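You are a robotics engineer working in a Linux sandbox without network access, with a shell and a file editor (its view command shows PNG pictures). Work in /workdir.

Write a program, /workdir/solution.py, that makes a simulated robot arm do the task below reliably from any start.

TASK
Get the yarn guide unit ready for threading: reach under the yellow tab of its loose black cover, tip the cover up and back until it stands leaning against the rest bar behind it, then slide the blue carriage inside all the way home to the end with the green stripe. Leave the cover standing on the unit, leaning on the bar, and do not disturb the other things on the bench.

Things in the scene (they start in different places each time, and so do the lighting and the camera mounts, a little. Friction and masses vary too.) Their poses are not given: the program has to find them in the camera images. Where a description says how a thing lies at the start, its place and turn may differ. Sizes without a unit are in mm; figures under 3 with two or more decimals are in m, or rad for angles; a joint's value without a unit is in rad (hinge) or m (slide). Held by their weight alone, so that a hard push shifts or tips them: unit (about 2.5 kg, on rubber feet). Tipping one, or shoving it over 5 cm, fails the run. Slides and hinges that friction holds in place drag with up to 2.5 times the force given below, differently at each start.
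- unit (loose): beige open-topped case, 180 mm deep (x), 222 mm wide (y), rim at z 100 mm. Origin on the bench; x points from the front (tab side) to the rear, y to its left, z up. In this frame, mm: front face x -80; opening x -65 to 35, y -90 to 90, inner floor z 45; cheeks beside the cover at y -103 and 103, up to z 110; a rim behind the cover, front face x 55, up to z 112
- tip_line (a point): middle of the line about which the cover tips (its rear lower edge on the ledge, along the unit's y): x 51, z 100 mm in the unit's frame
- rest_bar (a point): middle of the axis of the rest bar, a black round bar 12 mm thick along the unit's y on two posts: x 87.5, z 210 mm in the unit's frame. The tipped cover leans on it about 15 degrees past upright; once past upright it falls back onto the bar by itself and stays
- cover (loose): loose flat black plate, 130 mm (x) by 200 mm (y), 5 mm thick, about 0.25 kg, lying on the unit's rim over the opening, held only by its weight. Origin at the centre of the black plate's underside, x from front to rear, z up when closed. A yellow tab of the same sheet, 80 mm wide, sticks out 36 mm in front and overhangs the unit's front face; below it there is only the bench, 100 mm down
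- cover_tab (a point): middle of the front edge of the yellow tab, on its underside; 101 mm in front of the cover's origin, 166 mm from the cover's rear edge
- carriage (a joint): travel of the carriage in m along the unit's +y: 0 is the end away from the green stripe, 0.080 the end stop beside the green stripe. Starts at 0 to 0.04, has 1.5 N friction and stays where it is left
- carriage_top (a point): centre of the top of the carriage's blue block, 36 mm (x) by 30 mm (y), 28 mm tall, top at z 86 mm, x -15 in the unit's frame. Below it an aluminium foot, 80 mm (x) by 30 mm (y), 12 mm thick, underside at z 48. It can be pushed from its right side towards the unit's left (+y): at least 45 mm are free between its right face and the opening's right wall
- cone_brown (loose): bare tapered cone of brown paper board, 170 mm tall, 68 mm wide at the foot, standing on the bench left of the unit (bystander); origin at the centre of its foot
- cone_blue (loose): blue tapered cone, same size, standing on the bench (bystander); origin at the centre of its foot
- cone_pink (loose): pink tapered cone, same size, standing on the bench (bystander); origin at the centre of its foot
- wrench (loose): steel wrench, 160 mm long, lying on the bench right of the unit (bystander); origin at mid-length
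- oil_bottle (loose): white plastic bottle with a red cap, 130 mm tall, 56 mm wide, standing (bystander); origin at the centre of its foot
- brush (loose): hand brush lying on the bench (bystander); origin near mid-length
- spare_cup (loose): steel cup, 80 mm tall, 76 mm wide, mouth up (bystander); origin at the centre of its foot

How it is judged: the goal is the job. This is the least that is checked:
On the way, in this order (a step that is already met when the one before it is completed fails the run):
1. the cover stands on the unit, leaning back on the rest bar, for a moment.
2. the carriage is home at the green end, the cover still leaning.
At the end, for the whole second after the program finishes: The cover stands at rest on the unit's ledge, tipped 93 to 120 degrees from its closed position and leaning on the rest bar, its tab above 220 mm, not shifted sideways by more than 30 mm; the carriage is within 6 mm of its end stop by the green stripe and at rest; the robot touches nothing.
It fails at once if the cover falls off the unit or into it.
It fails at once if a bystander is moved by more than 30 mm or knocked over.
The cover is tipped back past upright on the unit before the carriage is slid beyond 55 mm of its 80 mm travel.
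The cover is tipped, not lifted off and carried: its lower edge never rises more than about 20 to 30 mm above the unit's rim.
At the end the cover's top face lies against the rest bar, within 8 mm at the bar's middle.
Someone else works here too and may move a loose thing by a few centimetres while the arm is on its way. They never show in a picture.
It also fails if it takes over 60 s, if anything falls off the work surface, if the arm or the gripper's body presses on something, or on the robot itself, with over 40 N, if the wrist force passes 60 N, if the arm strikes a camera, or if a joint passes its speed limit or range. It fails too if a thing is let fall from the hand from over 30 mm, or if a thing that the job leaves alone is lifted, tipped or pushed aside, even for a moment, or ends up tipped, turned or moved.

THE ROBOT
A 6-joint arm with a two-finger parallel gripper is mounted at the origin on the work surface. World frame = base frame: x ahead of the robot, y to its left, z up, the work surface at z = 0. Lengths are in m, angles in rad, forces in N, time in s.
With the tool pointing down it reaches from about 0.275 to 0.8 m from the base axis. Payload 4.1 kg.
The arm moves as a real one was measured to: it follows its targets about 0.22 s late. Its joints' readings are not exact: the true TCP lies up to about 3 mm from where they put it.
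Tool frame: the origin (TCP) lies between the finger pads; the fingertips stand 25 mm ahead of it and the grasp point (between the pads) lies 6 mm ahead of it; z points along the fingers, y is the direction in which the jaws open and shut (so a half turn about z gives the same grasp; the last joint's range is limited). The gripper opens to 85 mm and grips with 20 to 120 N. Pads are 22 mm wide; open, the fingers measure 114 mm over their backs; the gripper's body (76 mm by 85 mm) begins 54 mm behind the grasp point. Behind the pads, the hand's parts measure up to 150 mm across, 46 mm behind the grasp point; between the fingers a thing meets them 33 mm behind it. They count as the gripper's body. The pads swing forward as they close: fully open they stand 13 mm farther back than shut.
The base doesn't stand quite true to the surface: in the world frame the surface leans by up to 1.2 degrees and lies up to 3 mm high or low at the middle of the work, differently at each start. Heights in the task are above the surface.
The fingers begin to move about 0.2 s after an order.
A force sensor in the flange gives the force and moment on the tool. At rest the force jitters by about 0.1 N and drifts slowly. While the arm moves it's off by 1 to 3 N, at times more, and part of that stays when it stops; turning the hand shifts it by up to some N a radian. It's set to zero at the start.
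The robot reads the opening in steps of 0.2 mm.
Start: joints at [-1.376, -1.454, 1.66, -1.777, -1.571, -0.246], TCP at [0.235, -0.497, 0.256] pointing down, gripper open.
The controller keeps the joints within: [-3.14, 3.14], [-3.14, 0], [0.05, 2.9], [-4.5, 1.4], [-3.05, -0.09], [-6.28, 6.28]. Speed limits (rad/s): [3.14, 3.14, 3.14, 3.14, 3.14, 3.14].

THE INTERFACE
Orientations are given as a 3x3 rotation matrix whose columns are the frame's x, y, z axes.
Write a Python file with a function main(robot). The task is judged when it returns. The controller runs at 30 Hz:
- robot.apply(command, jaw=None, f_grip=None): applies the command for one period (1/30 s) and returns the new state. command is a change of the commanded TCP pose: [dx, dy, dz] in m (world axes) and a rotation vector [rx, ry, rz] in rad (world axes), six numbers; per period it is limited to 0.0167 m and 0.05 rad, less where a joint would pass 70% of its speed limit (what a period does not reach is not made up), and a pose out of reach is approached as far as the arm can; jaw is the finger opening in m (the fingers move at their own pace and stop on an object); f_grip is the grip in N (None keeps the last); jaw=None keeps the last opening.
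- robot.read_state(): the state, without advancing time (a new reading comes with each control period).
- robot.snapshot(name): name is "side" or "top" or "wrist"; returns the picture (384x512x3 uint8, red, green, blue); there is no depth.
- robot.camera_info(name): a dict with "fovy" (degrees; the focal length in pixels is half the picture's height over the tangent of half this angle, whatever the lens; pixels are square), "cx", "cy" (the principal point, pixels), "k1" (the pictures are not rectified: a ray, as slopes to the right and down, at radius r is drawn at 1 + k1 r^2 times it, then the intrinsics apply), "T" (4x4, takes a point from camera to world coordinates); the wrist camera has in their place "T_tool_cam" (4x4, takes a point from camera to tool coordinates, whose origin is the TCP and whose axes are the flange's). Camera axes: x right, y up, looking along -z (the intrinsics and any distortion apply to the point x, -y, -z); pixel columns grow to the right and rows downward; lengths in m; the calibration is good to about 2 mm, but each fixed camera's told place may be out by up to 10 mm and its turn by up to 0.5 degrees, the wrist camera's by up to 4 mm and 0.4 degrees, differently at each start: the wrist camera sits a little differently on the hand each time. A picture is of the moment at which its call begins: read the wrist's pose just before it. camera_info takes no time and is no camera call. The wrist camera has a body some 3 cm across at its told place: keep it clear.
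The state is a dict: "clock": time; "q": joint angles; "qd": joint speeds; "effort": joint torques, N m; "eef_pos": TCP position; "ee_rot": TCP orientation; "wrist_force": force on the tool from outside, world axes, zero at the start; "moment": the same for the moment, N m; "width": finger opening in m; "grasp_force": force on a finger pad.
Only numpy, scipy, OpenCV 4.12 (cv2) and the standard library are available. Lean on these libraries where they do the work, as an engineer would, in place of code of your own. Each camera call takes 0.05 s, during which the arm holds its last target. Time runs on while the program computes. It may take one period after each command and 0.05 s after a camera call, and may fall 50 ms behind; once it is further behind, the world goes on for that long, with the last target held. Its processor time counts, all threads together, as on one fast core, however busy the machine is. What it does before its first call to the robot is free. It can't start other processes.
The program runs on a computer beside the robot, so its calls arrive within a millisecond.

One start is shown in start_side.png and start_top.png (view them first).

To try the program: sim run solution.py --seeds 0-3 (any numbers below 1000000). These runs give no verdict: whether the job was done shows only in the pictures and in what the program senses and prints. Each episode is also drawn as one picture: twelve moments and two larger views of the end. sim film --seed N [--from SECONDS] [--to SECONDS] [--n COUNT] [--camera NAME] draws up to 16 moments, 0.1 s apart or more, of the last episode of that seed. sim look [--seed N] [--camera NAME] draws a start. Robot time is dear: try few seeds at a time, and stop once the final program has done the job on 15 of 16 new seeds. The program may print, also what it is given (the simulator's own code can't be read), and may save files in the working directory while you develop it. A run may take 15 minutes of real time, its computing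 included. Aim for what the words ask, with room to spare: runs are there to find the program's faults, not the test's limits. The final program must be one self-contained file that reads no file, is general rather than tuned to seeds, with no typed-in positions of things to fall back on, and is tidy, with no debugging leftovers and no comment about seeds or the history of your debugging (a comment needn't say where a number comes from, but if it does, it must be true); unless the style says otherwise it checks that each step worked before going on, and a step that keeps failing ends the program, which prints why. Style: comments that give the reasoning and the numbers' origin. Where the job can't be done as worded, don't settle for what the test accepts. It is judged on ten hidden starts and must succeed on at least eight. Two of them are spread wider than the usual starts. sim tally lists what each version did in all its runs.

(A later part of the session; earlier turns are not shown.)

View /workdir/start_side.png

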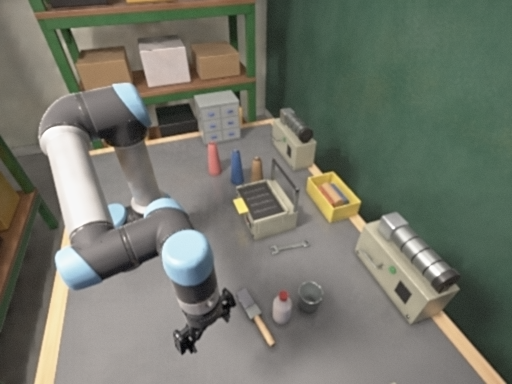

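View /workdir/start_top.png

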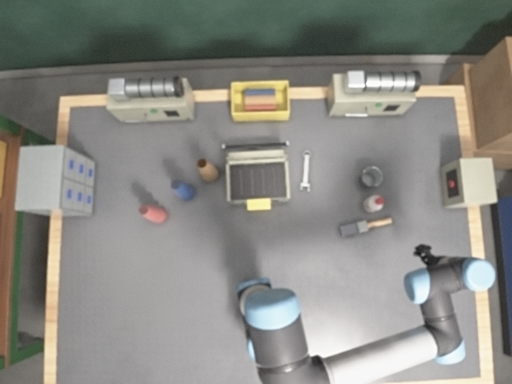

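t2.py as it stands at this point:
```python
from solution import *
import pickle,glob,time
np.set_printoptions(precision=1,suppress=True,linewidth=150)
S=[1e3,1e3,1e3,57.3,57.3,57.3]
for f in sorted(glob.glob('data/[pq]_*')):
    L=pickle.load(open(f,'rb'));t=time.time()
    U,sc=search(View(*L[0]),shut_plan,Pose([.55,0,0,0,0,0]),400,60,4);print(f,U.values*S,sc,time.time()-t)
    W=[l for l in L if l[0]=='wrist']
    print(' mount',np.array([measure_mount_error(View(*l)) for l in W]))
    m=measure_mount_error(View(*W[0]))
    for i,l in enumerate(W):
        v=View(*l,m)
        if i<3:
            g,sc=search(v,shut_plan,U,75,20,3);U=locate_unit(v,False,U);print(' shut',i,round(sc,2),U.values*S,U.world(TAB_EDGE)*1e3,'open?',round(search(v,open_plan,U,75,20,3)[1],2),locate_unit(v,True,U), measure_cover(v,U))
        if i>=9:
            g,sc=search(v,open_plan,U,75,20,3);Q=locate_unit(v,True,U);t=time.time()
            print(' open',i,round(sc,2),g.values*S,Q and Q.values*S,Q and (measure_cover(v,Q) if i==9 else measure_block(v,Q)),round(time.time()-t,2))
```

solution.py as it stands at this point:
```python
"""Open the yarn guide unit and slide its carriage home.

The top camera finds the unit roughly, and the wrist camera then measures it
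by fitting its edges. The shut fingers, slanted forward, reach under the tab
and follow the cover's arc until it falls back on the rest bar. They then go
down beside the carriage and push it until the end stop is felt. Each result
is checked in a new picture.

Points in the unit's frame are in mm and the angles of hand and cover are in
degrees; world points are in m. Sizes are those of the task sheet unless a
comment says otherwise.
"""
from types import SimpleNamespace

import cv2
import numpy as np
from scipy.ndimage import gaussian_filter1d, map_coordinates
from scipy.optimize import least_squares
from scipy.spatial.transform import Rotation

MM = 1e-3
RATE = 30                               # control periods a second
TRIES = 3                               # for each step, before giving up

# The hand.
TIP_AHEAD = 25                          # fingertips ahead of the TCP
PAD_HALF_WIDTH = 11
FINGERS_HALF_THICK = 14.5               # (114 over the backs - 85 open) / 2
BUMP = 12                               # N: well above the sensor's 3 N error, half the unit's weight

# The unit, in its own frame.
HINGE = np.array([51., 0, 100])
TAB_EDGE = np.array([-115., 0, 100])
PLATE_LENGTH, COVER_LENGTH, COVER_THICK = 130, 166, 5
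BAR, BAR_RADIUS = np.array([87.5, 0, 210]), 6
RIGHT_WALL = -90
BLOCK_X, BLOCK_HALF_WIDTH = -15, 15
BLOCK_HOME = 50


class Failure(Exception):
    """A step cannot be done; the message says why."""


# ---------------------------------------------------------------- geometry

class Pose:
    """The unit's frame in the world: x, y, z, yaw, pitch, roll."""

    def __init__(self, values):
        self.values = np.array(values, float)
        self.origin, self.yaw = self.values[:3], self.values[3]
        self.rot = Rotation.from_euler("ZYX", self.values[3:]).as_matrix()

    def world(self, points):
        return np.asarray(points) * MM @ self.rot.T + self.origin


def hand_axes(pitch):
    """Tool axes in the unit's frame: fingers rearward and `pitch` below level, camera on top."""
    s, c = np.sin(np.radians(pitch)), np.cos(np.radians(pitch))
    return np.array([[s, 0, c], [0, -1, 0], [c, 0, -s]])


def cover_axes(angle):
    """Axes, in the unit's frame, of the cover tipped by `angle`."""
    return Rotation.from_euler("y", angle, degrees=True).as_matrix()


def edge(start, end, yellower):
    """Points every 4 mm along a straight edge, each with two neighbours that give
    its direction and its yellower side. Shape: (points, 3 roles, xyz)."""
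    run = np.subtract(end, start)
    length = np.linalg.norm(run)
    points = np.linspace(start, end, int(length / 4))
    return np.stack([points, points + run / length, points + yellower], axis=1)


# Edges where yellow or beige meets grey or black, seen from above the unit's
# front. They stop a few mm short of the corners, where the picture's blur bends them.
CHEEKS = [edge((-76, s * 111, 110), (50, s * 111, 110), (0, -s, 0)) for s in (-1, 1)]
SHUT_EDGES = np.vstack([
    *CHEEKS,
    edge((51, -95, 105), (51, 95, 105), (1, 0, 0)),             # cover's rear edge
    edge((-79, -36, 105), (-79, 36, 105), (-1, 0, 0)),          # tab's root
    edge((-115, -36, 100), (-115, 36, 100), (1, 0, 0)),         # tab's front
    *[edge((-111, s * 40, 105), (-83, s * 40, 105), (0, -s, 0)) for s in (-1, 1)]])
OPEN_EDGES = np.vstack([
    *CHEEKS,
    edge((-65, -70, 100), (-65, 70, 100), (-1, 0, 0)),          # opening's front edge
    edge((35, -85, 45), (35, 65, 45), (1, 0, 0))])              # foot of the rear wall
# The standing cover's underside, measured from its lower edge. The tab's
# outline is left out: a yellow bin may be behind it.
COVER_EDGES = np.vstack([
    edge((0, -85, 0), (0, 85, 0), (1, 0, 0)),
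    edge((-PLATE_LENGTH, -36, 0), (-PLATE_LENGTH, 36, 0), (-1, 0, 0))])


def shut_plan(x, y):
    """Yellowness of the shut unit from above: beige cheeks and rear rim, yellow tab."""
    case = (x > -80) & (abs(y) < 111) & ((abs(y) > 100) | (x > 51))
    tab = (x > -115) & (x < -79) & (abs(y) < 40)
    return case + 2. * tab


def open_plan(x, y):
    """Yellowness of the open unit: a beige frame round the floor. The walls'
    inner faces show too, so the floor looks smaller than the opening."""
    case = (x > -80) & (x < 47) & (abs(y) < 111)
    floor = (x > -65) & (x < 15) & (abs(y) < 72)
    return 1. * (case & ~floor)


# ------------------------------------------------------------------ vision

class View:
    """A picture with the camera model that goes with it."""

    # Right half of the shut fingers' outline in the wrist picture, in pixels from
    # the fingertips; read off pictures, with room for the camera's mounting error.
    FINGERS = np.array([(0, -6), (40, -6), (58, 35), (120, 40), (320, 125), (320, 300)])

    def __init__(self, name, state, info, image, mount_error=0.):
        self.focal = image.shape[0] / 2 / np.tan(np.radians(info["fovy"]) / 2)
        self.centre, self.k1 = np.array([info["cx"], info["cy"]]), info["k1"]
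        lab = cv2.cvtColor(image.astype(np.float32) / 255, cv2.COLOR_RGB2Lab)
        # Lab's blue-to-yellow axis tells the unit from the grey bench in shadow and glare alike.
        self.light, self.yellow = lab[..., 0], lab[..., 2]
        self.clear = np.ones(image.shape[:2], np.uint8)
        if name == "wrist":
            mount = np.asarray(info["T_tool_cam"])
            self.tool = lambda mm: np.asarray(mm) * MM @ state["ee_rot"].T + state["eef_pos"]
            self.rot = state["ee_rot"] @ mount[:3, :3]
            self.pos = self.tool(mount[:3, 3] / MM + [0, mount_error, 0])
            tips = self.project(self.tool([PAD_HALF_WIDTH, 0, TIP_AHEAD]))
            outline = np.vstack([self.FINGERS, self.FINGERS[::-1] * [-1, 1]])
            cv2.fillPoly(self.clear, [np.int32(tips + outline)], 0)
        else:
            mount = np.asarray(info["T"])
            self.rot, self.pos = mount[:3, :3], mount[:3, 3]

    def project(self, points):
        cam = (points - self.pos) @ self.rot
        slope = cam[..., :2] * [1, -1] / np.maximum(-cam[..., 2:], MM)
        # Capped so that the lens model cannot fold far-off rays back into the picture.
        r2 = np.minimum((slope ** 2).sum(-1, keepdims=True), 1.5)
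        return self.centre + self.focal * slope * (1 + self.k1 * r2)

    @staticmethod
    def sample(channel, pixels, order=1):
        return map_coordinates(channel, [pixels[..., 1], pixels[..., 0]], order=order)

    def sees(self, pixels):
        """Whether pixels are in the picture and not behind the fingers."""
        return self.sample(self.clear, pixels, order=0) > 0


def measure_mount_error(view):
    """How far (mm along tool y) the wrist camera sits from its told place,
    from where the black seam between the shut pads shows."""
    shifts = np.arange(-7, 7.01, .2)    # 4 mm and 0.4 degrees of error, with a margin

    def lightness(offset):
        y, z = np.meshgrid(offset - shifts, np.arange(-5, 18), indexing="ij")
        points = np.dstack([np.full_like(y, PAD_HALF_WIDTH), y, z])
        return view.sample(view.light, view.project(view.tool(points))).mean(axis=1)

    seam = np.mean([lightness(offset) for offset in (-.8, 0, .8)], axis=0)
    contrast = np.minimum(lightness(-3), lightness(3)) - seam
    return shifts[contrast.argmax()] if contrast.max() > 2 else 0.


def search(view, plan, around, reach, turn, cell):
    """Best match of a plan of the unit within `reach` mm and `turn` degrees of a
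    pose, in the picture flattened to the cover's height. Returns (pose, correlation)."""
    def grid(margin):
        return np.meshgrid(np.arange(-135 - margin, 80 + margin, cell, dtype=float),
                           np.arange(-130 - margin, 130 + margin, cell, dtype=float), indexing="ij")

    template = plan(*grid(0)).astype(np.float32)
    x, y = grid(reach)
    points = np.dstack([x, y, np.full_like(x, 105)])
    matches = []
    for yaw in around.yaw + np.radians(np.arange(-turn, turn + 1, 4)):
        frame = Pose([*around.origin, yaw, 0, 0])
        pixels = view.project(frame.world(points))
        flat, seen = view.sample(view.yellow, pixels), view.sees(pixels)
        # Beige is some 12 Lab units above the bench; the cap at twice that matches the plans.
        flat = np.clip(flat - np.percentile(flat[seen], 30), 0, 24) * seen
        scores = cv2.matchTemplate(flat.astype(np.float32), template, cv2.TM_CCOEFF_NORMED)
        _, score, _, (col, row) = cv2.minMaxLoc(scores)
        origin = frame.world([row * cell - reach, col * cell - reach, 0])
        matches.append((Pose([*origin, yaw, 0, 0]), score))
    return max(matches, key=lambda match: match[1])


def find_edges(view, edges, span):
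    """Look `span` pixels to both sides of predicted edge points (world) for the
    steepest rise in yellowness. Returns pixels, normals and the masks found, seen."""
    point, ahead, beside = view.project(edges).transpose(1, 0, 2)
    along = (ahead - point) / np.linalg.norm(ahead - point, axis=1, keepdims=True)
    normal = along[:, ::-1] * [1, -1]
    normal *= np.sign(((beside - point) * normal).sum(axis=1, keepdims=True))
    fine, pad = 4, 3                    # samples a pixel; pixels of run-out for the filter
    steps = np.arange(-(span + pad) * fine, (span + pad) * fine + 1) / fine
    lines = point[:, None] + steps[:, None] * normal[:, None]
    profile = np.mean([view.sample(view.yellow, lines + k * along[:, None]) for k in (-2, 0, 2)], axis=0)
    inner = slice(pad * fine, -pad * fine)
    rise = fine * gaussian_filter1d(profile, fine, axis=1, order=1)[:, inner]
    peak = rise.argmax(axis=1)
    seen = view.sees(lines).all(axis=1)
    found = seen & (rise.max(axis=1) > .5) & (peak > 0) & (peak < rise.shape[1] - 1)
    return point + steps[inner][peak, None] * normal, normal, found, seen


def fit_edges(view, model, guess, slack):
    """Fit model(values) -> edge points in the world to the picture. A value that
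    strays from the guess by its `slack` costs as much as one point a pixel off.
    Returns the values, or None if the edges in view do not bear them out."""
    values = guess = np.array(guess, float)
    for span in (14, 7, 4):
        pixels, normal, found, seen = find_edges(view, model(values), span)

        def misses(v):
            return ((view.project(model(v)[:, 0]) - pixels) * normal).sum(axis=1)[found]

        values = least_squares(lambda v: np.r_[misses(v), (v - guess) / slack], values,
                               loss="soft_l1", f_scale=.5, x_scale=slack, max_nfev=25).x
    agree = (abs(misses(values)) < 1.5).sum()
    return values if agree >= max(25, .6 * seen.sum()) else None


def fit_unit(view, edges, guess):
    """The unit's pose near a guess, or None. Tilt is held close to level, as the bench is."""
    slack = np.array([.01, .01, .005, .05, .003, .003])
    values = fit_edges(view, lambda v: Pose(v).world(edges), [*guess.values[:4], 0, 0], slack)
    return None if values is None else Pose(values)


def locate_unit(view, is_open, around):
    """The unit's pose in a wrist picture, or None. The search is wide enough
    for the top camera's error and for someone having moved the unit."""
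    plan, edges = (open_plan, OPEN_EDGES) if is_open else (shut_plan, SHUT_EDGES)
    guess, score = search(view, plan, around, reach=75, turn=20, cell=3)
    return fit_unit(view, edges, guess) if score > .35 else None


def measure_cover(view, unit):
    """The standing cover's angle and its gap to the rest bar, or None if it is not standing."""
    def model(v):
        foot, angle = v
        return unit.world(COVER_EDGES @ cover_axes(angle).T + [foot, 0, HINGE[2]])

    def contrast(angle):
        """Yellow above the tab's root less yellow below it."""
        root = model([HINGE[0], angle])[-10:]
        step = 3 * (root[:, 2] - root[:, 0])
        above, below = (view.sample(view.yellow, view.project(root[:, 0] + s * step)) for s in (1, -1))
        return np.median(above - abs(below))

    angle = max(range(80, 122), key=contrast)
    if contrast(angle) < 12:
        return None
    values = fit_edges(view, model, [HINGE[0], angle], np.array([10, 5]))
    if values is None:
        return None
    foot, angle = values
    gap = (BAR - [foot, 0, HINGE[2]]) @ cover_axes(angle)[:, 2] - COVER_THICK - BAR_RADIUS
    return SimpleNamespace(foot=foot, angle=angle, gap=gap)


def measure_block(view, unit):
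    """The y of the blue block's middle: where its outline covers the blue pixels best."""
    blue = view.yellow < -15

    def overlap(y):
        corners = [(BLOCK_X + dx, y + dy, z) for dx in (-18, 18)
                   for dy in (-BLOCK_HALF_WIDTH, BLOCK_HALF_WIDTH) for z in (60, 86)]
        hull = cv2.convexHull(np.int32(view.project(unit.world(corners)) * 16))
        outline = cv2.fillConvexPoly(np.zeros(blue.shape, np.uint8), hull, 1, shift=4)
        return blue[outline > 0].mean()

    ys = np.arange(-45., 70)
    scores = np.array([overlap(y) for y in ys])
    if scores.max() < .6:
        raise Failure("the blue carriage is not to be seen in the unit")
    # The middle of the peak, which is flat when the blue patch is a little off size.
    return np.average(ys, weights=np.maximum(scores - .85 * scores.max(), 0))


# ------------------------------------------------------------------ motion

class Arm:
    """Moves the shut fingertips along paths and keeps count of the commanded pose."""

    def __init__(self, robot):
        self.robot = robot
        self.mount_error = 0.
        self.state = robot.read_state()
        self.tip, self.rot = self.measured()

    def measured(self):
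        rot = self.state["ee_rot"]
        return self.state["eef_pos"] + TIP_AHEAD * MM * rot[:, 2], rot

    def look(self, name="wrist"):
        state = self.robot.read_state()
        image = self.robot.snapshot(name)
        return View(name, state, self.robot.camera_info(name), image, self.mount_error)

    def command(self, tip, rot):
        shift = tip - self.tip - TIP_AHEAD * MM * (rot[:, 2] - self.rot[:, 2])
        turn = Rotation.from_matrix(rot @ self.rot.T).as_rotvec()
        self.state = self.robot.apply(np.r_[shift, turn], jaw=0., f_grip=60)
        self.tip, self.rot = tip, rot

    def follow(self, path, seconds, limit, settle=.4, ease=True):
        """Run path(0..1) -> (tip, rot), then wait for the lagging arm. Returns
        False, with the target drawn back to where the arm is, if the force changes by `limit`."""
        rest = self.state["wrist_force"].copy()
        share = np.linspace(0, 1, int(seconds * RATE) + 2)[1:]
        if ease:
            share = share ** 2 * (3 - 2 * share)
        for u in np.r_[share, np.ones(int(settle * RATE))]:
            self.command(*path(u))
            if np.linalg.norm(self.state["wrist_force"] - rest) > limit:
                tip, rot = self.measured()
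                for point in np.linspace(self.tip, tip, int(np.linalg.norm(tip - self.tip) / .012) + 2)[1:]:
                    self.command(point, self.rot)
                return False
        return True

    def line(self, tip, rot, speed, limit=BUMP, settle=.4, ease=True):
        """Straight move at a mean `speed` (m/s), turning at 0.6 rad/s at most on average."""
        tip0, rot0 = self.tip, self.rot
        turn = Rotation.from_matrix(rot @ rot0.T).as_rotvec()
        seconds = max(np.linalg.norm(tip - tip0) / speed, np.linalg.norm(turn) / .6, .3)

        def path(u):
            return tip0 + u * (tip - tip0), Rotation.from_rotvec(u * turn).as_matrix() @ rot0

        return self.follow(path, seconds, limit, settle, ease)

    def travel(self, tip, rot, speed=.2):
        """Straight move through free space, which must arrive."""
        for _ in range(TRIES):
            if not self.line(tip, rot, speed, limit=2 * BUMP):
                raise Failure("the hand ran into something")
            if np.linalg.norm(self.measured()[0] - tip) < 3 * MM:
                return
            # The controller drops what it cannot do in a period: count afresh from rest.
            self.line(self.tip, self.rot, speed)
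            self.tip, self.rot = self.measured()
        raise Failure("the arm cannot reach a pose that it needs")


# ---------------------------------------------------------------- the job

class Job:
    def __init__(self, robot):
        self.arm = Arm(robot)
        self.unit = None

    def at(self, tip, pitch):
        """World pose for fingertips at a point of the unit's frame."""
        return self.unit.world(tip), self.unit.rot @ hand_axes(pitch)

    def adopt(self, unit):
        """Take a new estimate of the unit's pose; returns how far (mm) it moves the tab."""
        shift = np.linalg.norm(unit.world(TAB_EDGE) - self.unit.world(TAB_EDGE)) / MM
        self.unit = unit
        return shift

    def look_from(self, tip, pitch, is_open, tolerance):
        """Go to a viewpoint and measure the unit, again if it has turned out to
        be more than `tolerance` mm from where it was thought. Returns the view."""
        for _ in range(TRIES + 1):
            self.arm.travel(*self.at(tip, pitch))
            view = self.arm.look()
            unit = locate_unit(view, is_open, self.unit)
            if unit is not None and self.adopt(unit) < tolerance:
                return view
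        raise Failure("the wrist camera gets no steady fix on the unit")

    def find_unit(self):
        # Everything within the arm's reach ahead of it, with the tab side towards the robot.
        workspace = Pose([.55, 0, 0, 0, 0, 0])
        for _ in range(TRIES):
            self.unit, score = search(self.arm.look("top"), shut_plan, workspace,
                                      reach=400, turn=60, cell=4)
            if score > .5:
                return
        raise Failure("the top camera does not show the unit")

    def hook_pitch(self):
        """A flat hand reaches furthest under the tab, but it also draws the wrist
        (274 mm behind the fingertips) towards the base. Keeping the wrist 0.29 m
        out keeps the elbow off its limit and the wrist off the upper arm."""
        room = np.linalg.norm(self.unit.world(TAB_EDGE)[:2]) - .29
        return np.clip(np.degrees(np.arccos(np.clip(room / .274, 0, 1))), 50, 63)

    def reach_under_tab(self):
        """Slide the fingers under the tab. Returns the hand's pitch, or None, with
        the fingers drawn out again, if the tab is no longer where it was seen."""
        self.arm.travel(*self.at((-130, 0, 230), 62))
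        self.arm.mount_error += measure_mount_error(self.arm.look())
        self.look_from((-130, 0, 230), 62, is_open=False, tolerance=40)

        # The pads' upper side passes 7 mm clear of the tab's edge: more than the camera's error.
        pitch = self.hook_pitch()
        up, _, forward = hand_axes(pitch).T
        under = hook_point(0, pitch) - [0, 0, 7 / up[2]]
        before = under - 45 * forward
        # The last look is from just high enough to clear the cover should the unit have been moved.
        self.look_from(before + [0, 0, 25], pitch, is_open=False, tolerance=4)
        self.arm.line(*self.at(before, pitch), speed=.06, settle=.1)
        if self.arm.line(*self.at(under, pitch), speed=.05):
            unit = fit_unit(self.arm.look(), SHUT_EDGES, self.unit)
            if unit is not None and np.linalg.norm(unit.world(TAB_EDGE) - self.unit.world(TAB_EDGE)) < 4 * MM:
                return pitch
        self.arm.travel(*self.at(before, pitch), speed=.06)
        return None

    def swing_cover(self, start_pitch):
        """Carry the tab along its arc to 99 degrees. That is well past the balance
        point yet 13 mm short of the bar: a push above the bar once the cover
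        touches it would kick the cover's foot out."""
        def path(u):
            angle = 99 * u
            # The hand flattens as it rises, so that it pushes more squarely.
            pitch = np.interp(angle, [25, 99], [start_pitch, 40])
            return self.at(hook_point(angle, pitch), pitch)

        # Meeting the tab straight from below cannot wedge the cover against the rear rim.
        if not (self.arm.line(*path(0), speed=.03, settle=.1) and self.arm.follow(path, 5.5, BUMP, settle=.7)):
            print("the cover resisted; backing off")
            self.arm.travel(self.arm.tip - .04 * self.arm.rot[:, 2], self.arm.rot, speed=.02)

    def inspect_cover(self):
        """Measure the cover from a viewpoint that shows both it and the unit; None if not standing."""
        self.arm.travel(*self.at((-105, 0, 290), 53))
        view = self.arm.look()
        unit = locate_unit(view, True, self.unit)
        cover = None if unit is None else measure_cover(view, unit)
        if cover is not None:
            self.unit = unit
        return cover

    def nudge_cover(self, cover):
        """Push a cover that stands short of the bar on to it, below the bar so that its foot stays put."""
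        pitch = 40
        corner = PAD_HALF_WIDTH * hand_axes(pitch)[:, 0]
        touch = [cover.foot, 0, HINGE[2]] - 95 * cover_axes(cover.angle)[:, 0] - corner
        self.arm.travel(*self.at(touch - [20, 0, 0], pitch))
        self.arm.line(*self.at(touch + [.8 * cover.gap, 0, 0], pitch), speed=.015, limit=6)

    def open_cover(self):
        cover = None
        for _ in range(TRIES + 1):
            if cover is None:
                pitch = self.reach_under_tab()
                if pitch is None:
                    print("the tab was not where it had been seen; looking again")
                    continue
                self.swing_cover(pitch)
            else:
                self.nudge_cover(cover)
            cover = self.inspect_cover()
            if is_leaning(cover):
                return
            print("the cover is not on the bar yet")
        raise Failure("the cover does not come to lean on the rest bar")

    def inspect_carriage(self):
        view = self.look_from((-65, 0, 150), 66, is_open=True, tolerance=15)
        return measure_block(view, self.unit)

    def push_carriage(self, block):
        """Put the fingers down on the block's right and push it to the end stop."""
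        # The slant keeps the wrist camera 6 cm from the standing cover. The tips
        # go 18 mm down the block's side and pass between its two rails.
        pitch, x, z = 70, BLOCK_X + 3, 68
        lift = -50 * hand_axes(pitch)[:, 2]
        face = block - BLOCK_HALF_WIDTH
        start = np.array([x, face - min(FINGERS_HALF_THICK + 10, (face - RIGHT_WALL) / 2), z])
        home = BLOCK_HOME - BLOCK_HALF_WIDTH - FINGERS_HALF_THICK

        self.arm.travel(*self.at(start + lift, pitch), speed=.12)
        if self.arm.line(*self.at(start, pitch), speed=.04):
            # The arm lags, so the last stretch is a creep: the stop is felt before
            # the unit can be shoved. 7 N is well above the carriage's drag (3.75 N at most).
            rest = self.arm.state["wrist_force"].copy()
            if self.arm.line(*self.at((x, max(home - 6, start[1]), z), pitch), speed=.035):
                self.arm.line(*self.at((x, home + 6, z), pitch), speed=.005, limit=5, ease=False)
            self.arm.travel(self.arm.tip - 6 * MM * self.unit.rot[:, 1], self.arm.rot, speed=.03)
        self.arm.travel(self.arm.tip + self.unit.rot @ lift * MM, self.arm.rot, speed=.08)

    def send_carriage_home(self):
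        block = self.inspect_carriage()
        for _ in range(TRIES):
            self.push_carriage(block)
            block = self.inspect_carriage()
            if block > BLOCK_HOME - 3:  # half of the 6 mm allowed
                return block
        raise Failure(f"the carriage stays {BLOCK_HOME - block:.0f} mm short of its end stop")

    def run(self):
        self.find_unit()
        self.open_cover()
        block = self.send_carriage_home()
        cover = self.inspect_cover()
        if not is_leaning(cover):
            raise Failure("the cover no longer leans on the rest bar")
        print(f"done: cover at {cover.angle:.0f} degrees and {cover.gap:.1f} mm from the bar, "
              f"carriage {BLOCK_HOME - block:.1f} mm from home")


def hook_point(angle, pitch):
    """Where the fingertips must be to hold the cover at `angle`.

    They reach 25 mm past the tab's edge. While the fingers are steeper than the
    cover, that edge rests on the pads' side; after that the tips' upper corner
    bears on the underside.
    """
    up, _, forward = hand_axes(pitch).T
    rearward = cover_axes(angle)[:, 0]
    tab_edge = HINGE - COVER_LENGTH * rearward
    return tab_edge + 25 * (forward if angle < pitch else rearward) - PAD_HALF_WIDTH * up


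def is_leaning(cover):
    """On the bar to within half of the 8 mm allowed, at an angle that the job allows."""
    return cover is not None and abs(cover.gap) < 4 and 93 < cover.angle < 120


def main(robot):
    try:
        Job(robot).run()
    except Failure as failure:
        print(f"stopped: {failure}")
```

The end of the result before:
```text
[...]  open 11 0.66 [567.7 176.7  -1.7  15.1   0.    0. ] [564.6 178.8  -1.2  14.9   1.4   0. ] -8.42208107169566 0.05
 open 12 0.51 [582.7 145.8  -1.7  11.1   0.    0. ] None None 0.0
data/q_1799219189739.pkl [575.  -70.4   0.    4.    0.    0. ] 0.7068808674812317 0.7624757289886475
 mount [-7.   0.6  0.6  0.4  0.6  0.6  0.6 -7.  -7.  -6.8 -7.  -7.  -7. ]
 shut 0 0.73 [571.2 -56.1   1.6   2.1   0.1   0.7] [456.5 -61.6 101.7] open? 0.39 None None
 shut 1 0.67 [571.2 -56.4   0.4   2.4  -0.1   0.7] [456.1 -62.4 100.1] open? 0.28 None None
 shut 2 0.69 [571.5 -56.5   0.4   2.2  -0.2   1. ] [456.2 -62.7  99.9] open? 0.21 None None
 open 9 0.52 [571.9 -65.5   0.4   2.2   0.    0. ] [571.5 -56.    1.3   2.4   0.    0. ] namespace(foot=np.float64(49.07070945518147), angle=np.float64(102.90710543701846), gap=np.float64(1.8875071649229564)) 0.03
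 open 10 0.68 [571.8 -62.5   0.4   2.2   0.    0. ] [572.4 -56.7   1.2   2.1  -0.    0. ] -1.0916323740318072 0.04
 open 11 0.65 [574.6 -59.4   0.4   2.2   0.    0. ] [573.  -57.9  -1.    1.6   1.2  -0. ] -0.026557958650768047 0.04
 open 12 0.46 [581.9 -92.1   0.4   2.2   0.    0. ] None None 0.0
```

```bash
cd /workdir; cat > t3.py <<'E'
from solution import *
import pickle,glob,time
np.set_printoptions(precision=0,suppress=True,linewidth=220)
rows=[];crops=[]
for f in sorted(glob.glob('data/q_*')):
    L=pickle.load(open(f,'rb'))
    U,sc=search(View(*L[0]),shut_plan,Pose([.55,0,0,0,0,0]),400,60,4)
    W=[l for l in L if l[0]=='wrist'];U=locate_unit(View(*W[0]),False,U);row=[]
    crops.append(np.hstack([cv2.resize(W[i][3][215:300,180:265],None,fx=4.5,fy=4.5,interpolation=cv2.INTER_CUBIC) for i in (0,1,9,11)]))
    for i in (9,10,11):
        v=View(*W[i]);Q=locate_unit(v,True,U)
        px,n,found,seen=find_edges(v,Q.world(OPEN_EDGES),4)
        im=cv2.cvtColor(np.uint8(np.clip((v.yellow+10)*8,0,255)),cv2.COLOR_GRAY2BGR)
        for p,q,a,b in zip(v.project(Q.world(OPEN_EDGES[:,0])),px,found,seen):
            if b: cv2.circle(im,tuple(np.int32(p.round())),1,(0,255,0) if a and np.linalg.norm(p-q)<1.5 else (0,0,255),-1)
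        row.append(im)
    rows.append(np.hstack(row))
c=np.vstack(crops)[...,::-1];c=np.pad(c,((0,0),(0,1536-c.shape[1]),(0,0)))
cv2.imwrite('m.png',np.vstack(rows+[c]))
E
python3 t3.py
```

View /workdir/m.png

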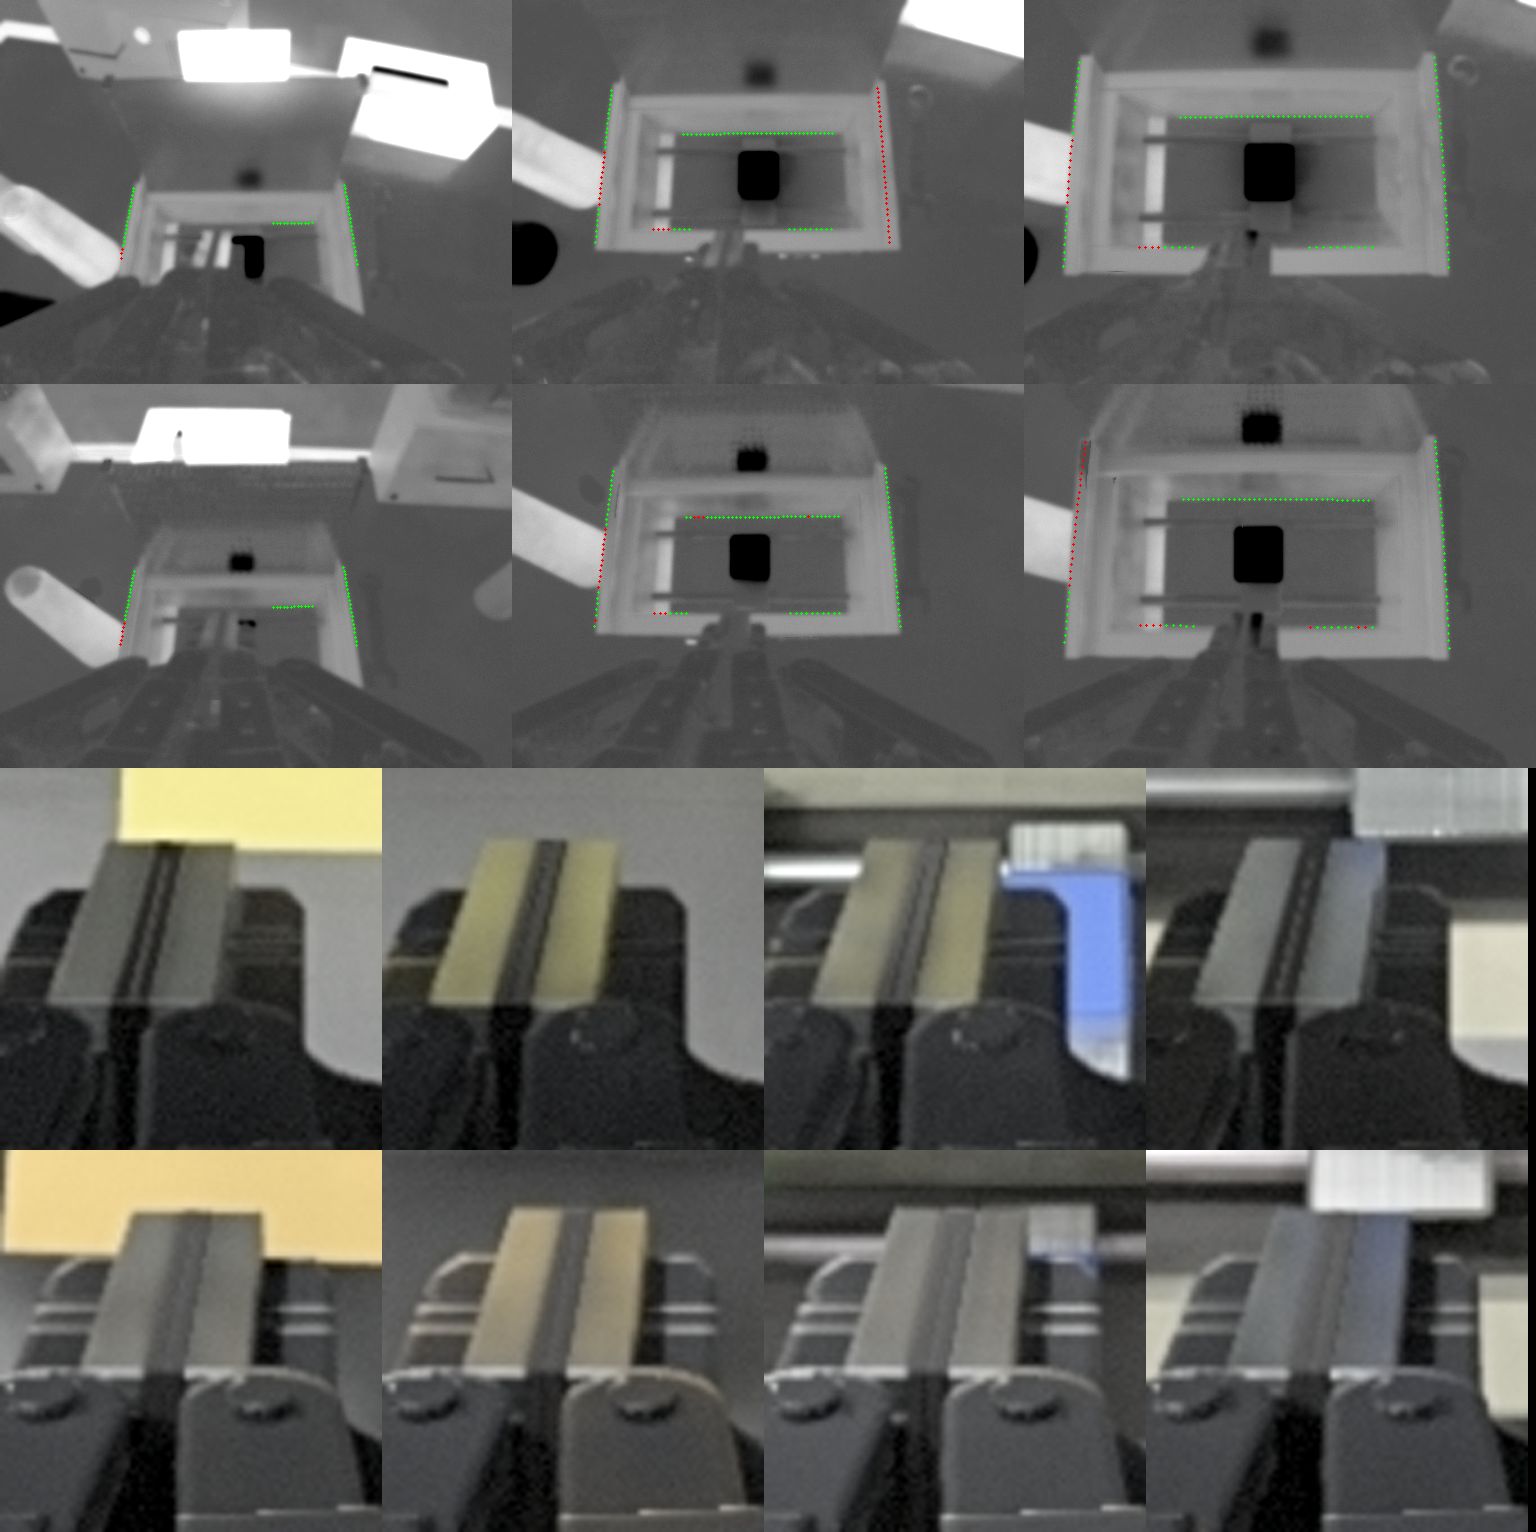

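```bash
cd /workdir; python3 - <<'E'
s=open('solution.py').read()
def rep(a,b):
    global s
    assert s.count(a)==1,a
    s=s.replace(a,b)
rep('''    edge((-65, -70, 100), (-65, 70, 100), (-1, 0, 0)),          # opening's front edge
    edge((35, -85, 45), (35, 65, 45), (1, 0, 0))])              # foot of the rear wall
''','''    edge((-65, -70, 100), (-65, 55, 100), (-1, 0, 0)),          # opening's front edge
    edge((35, -85, 45), (35, 65, 45), (1, 0, 0)),               # foot of the rear wall
    edge((-50, -90, 45), (30, -90, 45), (0, -1, 0)),            # foot of the right wall
    edge((-50, 76, 45), (30, 76, 45), (0, 1, 0))])              # green stripe (y measured in pictures)
''')
rep('''    inner faces show too, so the floor looks smaller than the opening."""''','''    inner faces and the green stripe make the floor look smaller than the opening."""''')
rep("(x < 15) & (abs(y) < 72)","(x < 12) & (y > -75) & (y < 60)")
a=s.index("def measure_mount_error");b=s.index("def search")
s=s[:a]+'''def measure_mount_error(view):
    """How far (mm along tool y) the wrist camera sits from its told place. The shut
    pads show as two light bars, some 7 mm each, with black between and beside them."""
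    shifts = np.arange(-5.6, 5.7, .2)   # 4 mm and 0.4 degrees of error, with a margin

    def lightness(offset):
        y, z = np.meshgrid(offset - shifts, np.arange(-3, 16), indexing="ij")
        points = np.dstack([np.full_like(y, PAD_HALF_WIDTH), y, z])
        return np.median(view.sample(view.light, view.project(view.tool(points))), axis=1)

    def step(light, dark):
        return np.minimum(lightness(light) - lightness(dark), lightness(-light) - lightness(-dark))

    contrast = step(6, 9) + step(2.5, .5)
    if contrast.max() < 3:
        return 0.                       # too dark to tell; the clearances allow for the error
    return np.average(shifts, weights=np.maximum(contrast - .7 * contrast.max(), 0))


'''+s[b:]
rep('''    Returns the values, or None if the edges in view do not bear them out."""''','''    Returns the values and the share of the points in view that bear them out."""''')
rep('''    agree = (abs(misses(values)) < 1.5).sum()
    return values if agree >= max(25, .6 * seen.sum()) else None
''','''    return values, (abs(misses(values)) < 1.5).sum() / max(seen.sum(), 40)
''')
a=s.index("def fit_unit");b=s.index("def measure_cover")
s=s[:a]+'''def fit_unit(view, edges, guesses):
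    """The unit's pose from the best of some guesses, or None if none fits.
    Tilt is held close to level, as the bench is."""
    slack = np.array([.01, .01, .005, .05, .004, .004])
    fits = [fit_edges(view, lambda v: Pose(v).world(edges), [*guess.values[:4], 0, 0], slack)
            for guess in guesses]
    values, share = max(fits, key=lambda fit: fit[1])
    return Pose(values) if share > GOOD_FIT else None


def locate_unit(view, is_open, around):
    """The unit's pose in a wrist picture, or None. The search is wide enough
    for the top camera's error and for someone having moved the unit."""
    plan, edges = (open_plan, OPEN_EDGES) if is_open else (shut_plan, SHUT_EDGES)
    match, _ = search(view, plan, around, reach=75, turn=20, cell=3)
    return fit_unit(view, edges, [match, around])


'''+s[b:]
rep('''    values = fit_edges(view, model, [HINGE[0], angle], np.array([10, 5]))
    if values is None:
        return None
    foot, angle = values
''','''    (foot, angle), share = fit_edges(view, model, [HINGE[0], angle], np.array([10, 5]))
    if share < GOOD_FIT:
        return None
''')
rep("SHUT_EDGES, self.unit)","SHUT_EDGES, [self.unit])")
rep('''before giving up
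''','''before giving up
GOOD_FIT = .6                           # share of edge points; glare or a cone can hide a whole cheek
''')
open('solution.py','w').write(s)
E
cat >> t2.py <<'E'
            if Q and i in(10,11):
                E=Q.world(OPEN_EDGES);px,n,found,seen=find_edges(v,E,6);r=((v.project(E[:,0])-px)*n).sum(1);r[~found]=np.nan
                print('    ',np.array([np.nanmedian(x) for x in np.split(r,np.cumsum([31,31,31,37,20]))]),(abs(r)<1.5).sum()/seen.sum())
E
python3 t2.py
```

```text
data/p_1799218942413.pkl [ 553.  -139.7    0.   -12.     0.     0. ] 0.7106404304504395 0.6644434928894043
 mount [-0.4  0.   0. ]
 shut 0 0.46 [ 537.5 -141.9   -2.3  -15.1   -0.     0.1] [ 426.4 -112.2   97.7] open? 0.53 None None
 shut 1 0.46 [ 539.  -141.4   -3.6  -14.9    0.2    0.9] [ 427.7 -113.5   96.8] open? 0.43 None None
 shut 2 0.68 [ 538.7 -141.6   -3.7  -15.     0.4    0.9] [ 427.8 -113.6   97. ] open? 0.37 None None
data/p_1799218943427.pkl [602.7 -77.5   0.  -16.    0.    0. ] 0.7150946259498596 0.5123474597930908
 mount [-0.8  0.  -0.7]
 shut 0 0.47 [588.8 -76.7   3.6 -17.4  -0.1   0.3] [478.7 -42.9 103.4] open? 0.44 None None
 shut 1 0.47 [588.6 -76.3   2.4 -17.    0.1   1. ] [478.3 -44.3 102.5] open? 0.36 None None
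 shut 2 0.61 [588.2 -76.9   1.6 -17.3   0.8   0.7] [479.4 -44.3 103.2] open? 0.42 None None
data/q_1799219146198.pkl [560.8 194.5   0.   16.    0.    0. ] 0.7345704436302185 0.5341122150421143
 mount [3.3 3.2 3.1 0.  0.  0.  3.3 3.4 3.4 3.3 2.9 3.3 3.4]
 shut 0 0.76 [563.  178.5  -0.9  14.9   1.8   0.4] [455.1 149.1 102.6] open? 0.34 None None
 shut 1 0.58 [565.2 178.7  -1.2  14.9   0.7   0.4] [455.5 148.8 100.3] open? 0.3 None None
 shut 2 0.63 [563.9 178.7  -1.7  15.1   1.4   0.7] [455.4 148.3 101. ] open? 0.26 None None
 open 9 0.6 [569.7 180.3  -1.7  15.1   0.    0. ] [563.7 179.4  -0.4  15.2   0.    0.1] namespace(foot=np.float64(49.76794780251522), angle=np.float64(104.18703062764777), gap=np.float64(-1.3784163722193057)) 0.02
 open 10 0.76 [567.5 176.6  -1.7  15.1   0.    0. ] [564.3 178.7  -1.   14.9   1.5   0.1] -8.068391528226696 0.02
     [0.2 0.3 0.3 0.2 0.4 0. ] 0.881578947368421
 open 11 0.71 [571.2 174.5  -1.7  15.1   0.    0. ] [564.7 178.8  -1.2  14.9   1.4   0.1] -8.327706870383867 0.03
     [0.2 0.2 0.7 0.5 0.  0. ] 0.8636363636363636
 open 12 0.54 [583.2 158.1  -1.7  11.1   0.    0. ] [565.1 177.6   1.9  14.9   0.2  -0.7] -8.535055123880808 0.02
data/q_1799219189739.pkl [575.  -70.4   0.    4.    0.    0. ] 0.7068808674812317 0.5252435207366943
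 mount [0.9 1.  0.8 0.  0.8 0.  1.2 1.1 1.1 1.1 1.  0.8 0.9]
 shut 0 0.72 [571.8 -63.7   1.5   2.2   0.1   1. ] [457.2 -69.8 101.7] open? 0.41 None None
 shut 1 0.68 [571.6 -64.3   0.3   2.3  -0.2   0.7] [456.5 -70.3  99.9] open? 0.29 None None
 shut 2 0.69 [572.  -64.4   0.3   2.3  -0.3   0.9] [456.6 -70.6  99.6] open? 0.23 None None
 open 9 0.53 [575.1 -67.3   0.3   2.3   0.    0. ] [571.3 -63.7   1.    2.8   0.    0.1] namespace(foot=np.float64(49.802056050459086), angle=np.float64(102.90279187511172), gap=np.float64(1.1833452587571394)) 0.02
 open 10 0.74 [572.1 -67.4   0.3   2.3   0.    0. ] [572.8 -64.3   0.9   2.2  -0.1   0.3] -0.8721604429034943 0.02
     [0.2 0.3 0.  0.2 0.7 0. ] 0.8618421052631579
 open 11 0.7 [575.2 -70.3   0.3   2.3   0.    0. ] [573.3 -64.7  -0.1   2.    0.7   0.5] -0.32166574641081397 0.02
     [ 0.3 -0.3  1.8  0.5 -0.5 -0.5] 0.7402597402597403
 open 12 0.49 [584.9 -87.9   0.3   2.3   0.    0. ] [573.4 -65.2   2.6   2.1  -0.1   0. ] -1.0334913538165738 0.02
```

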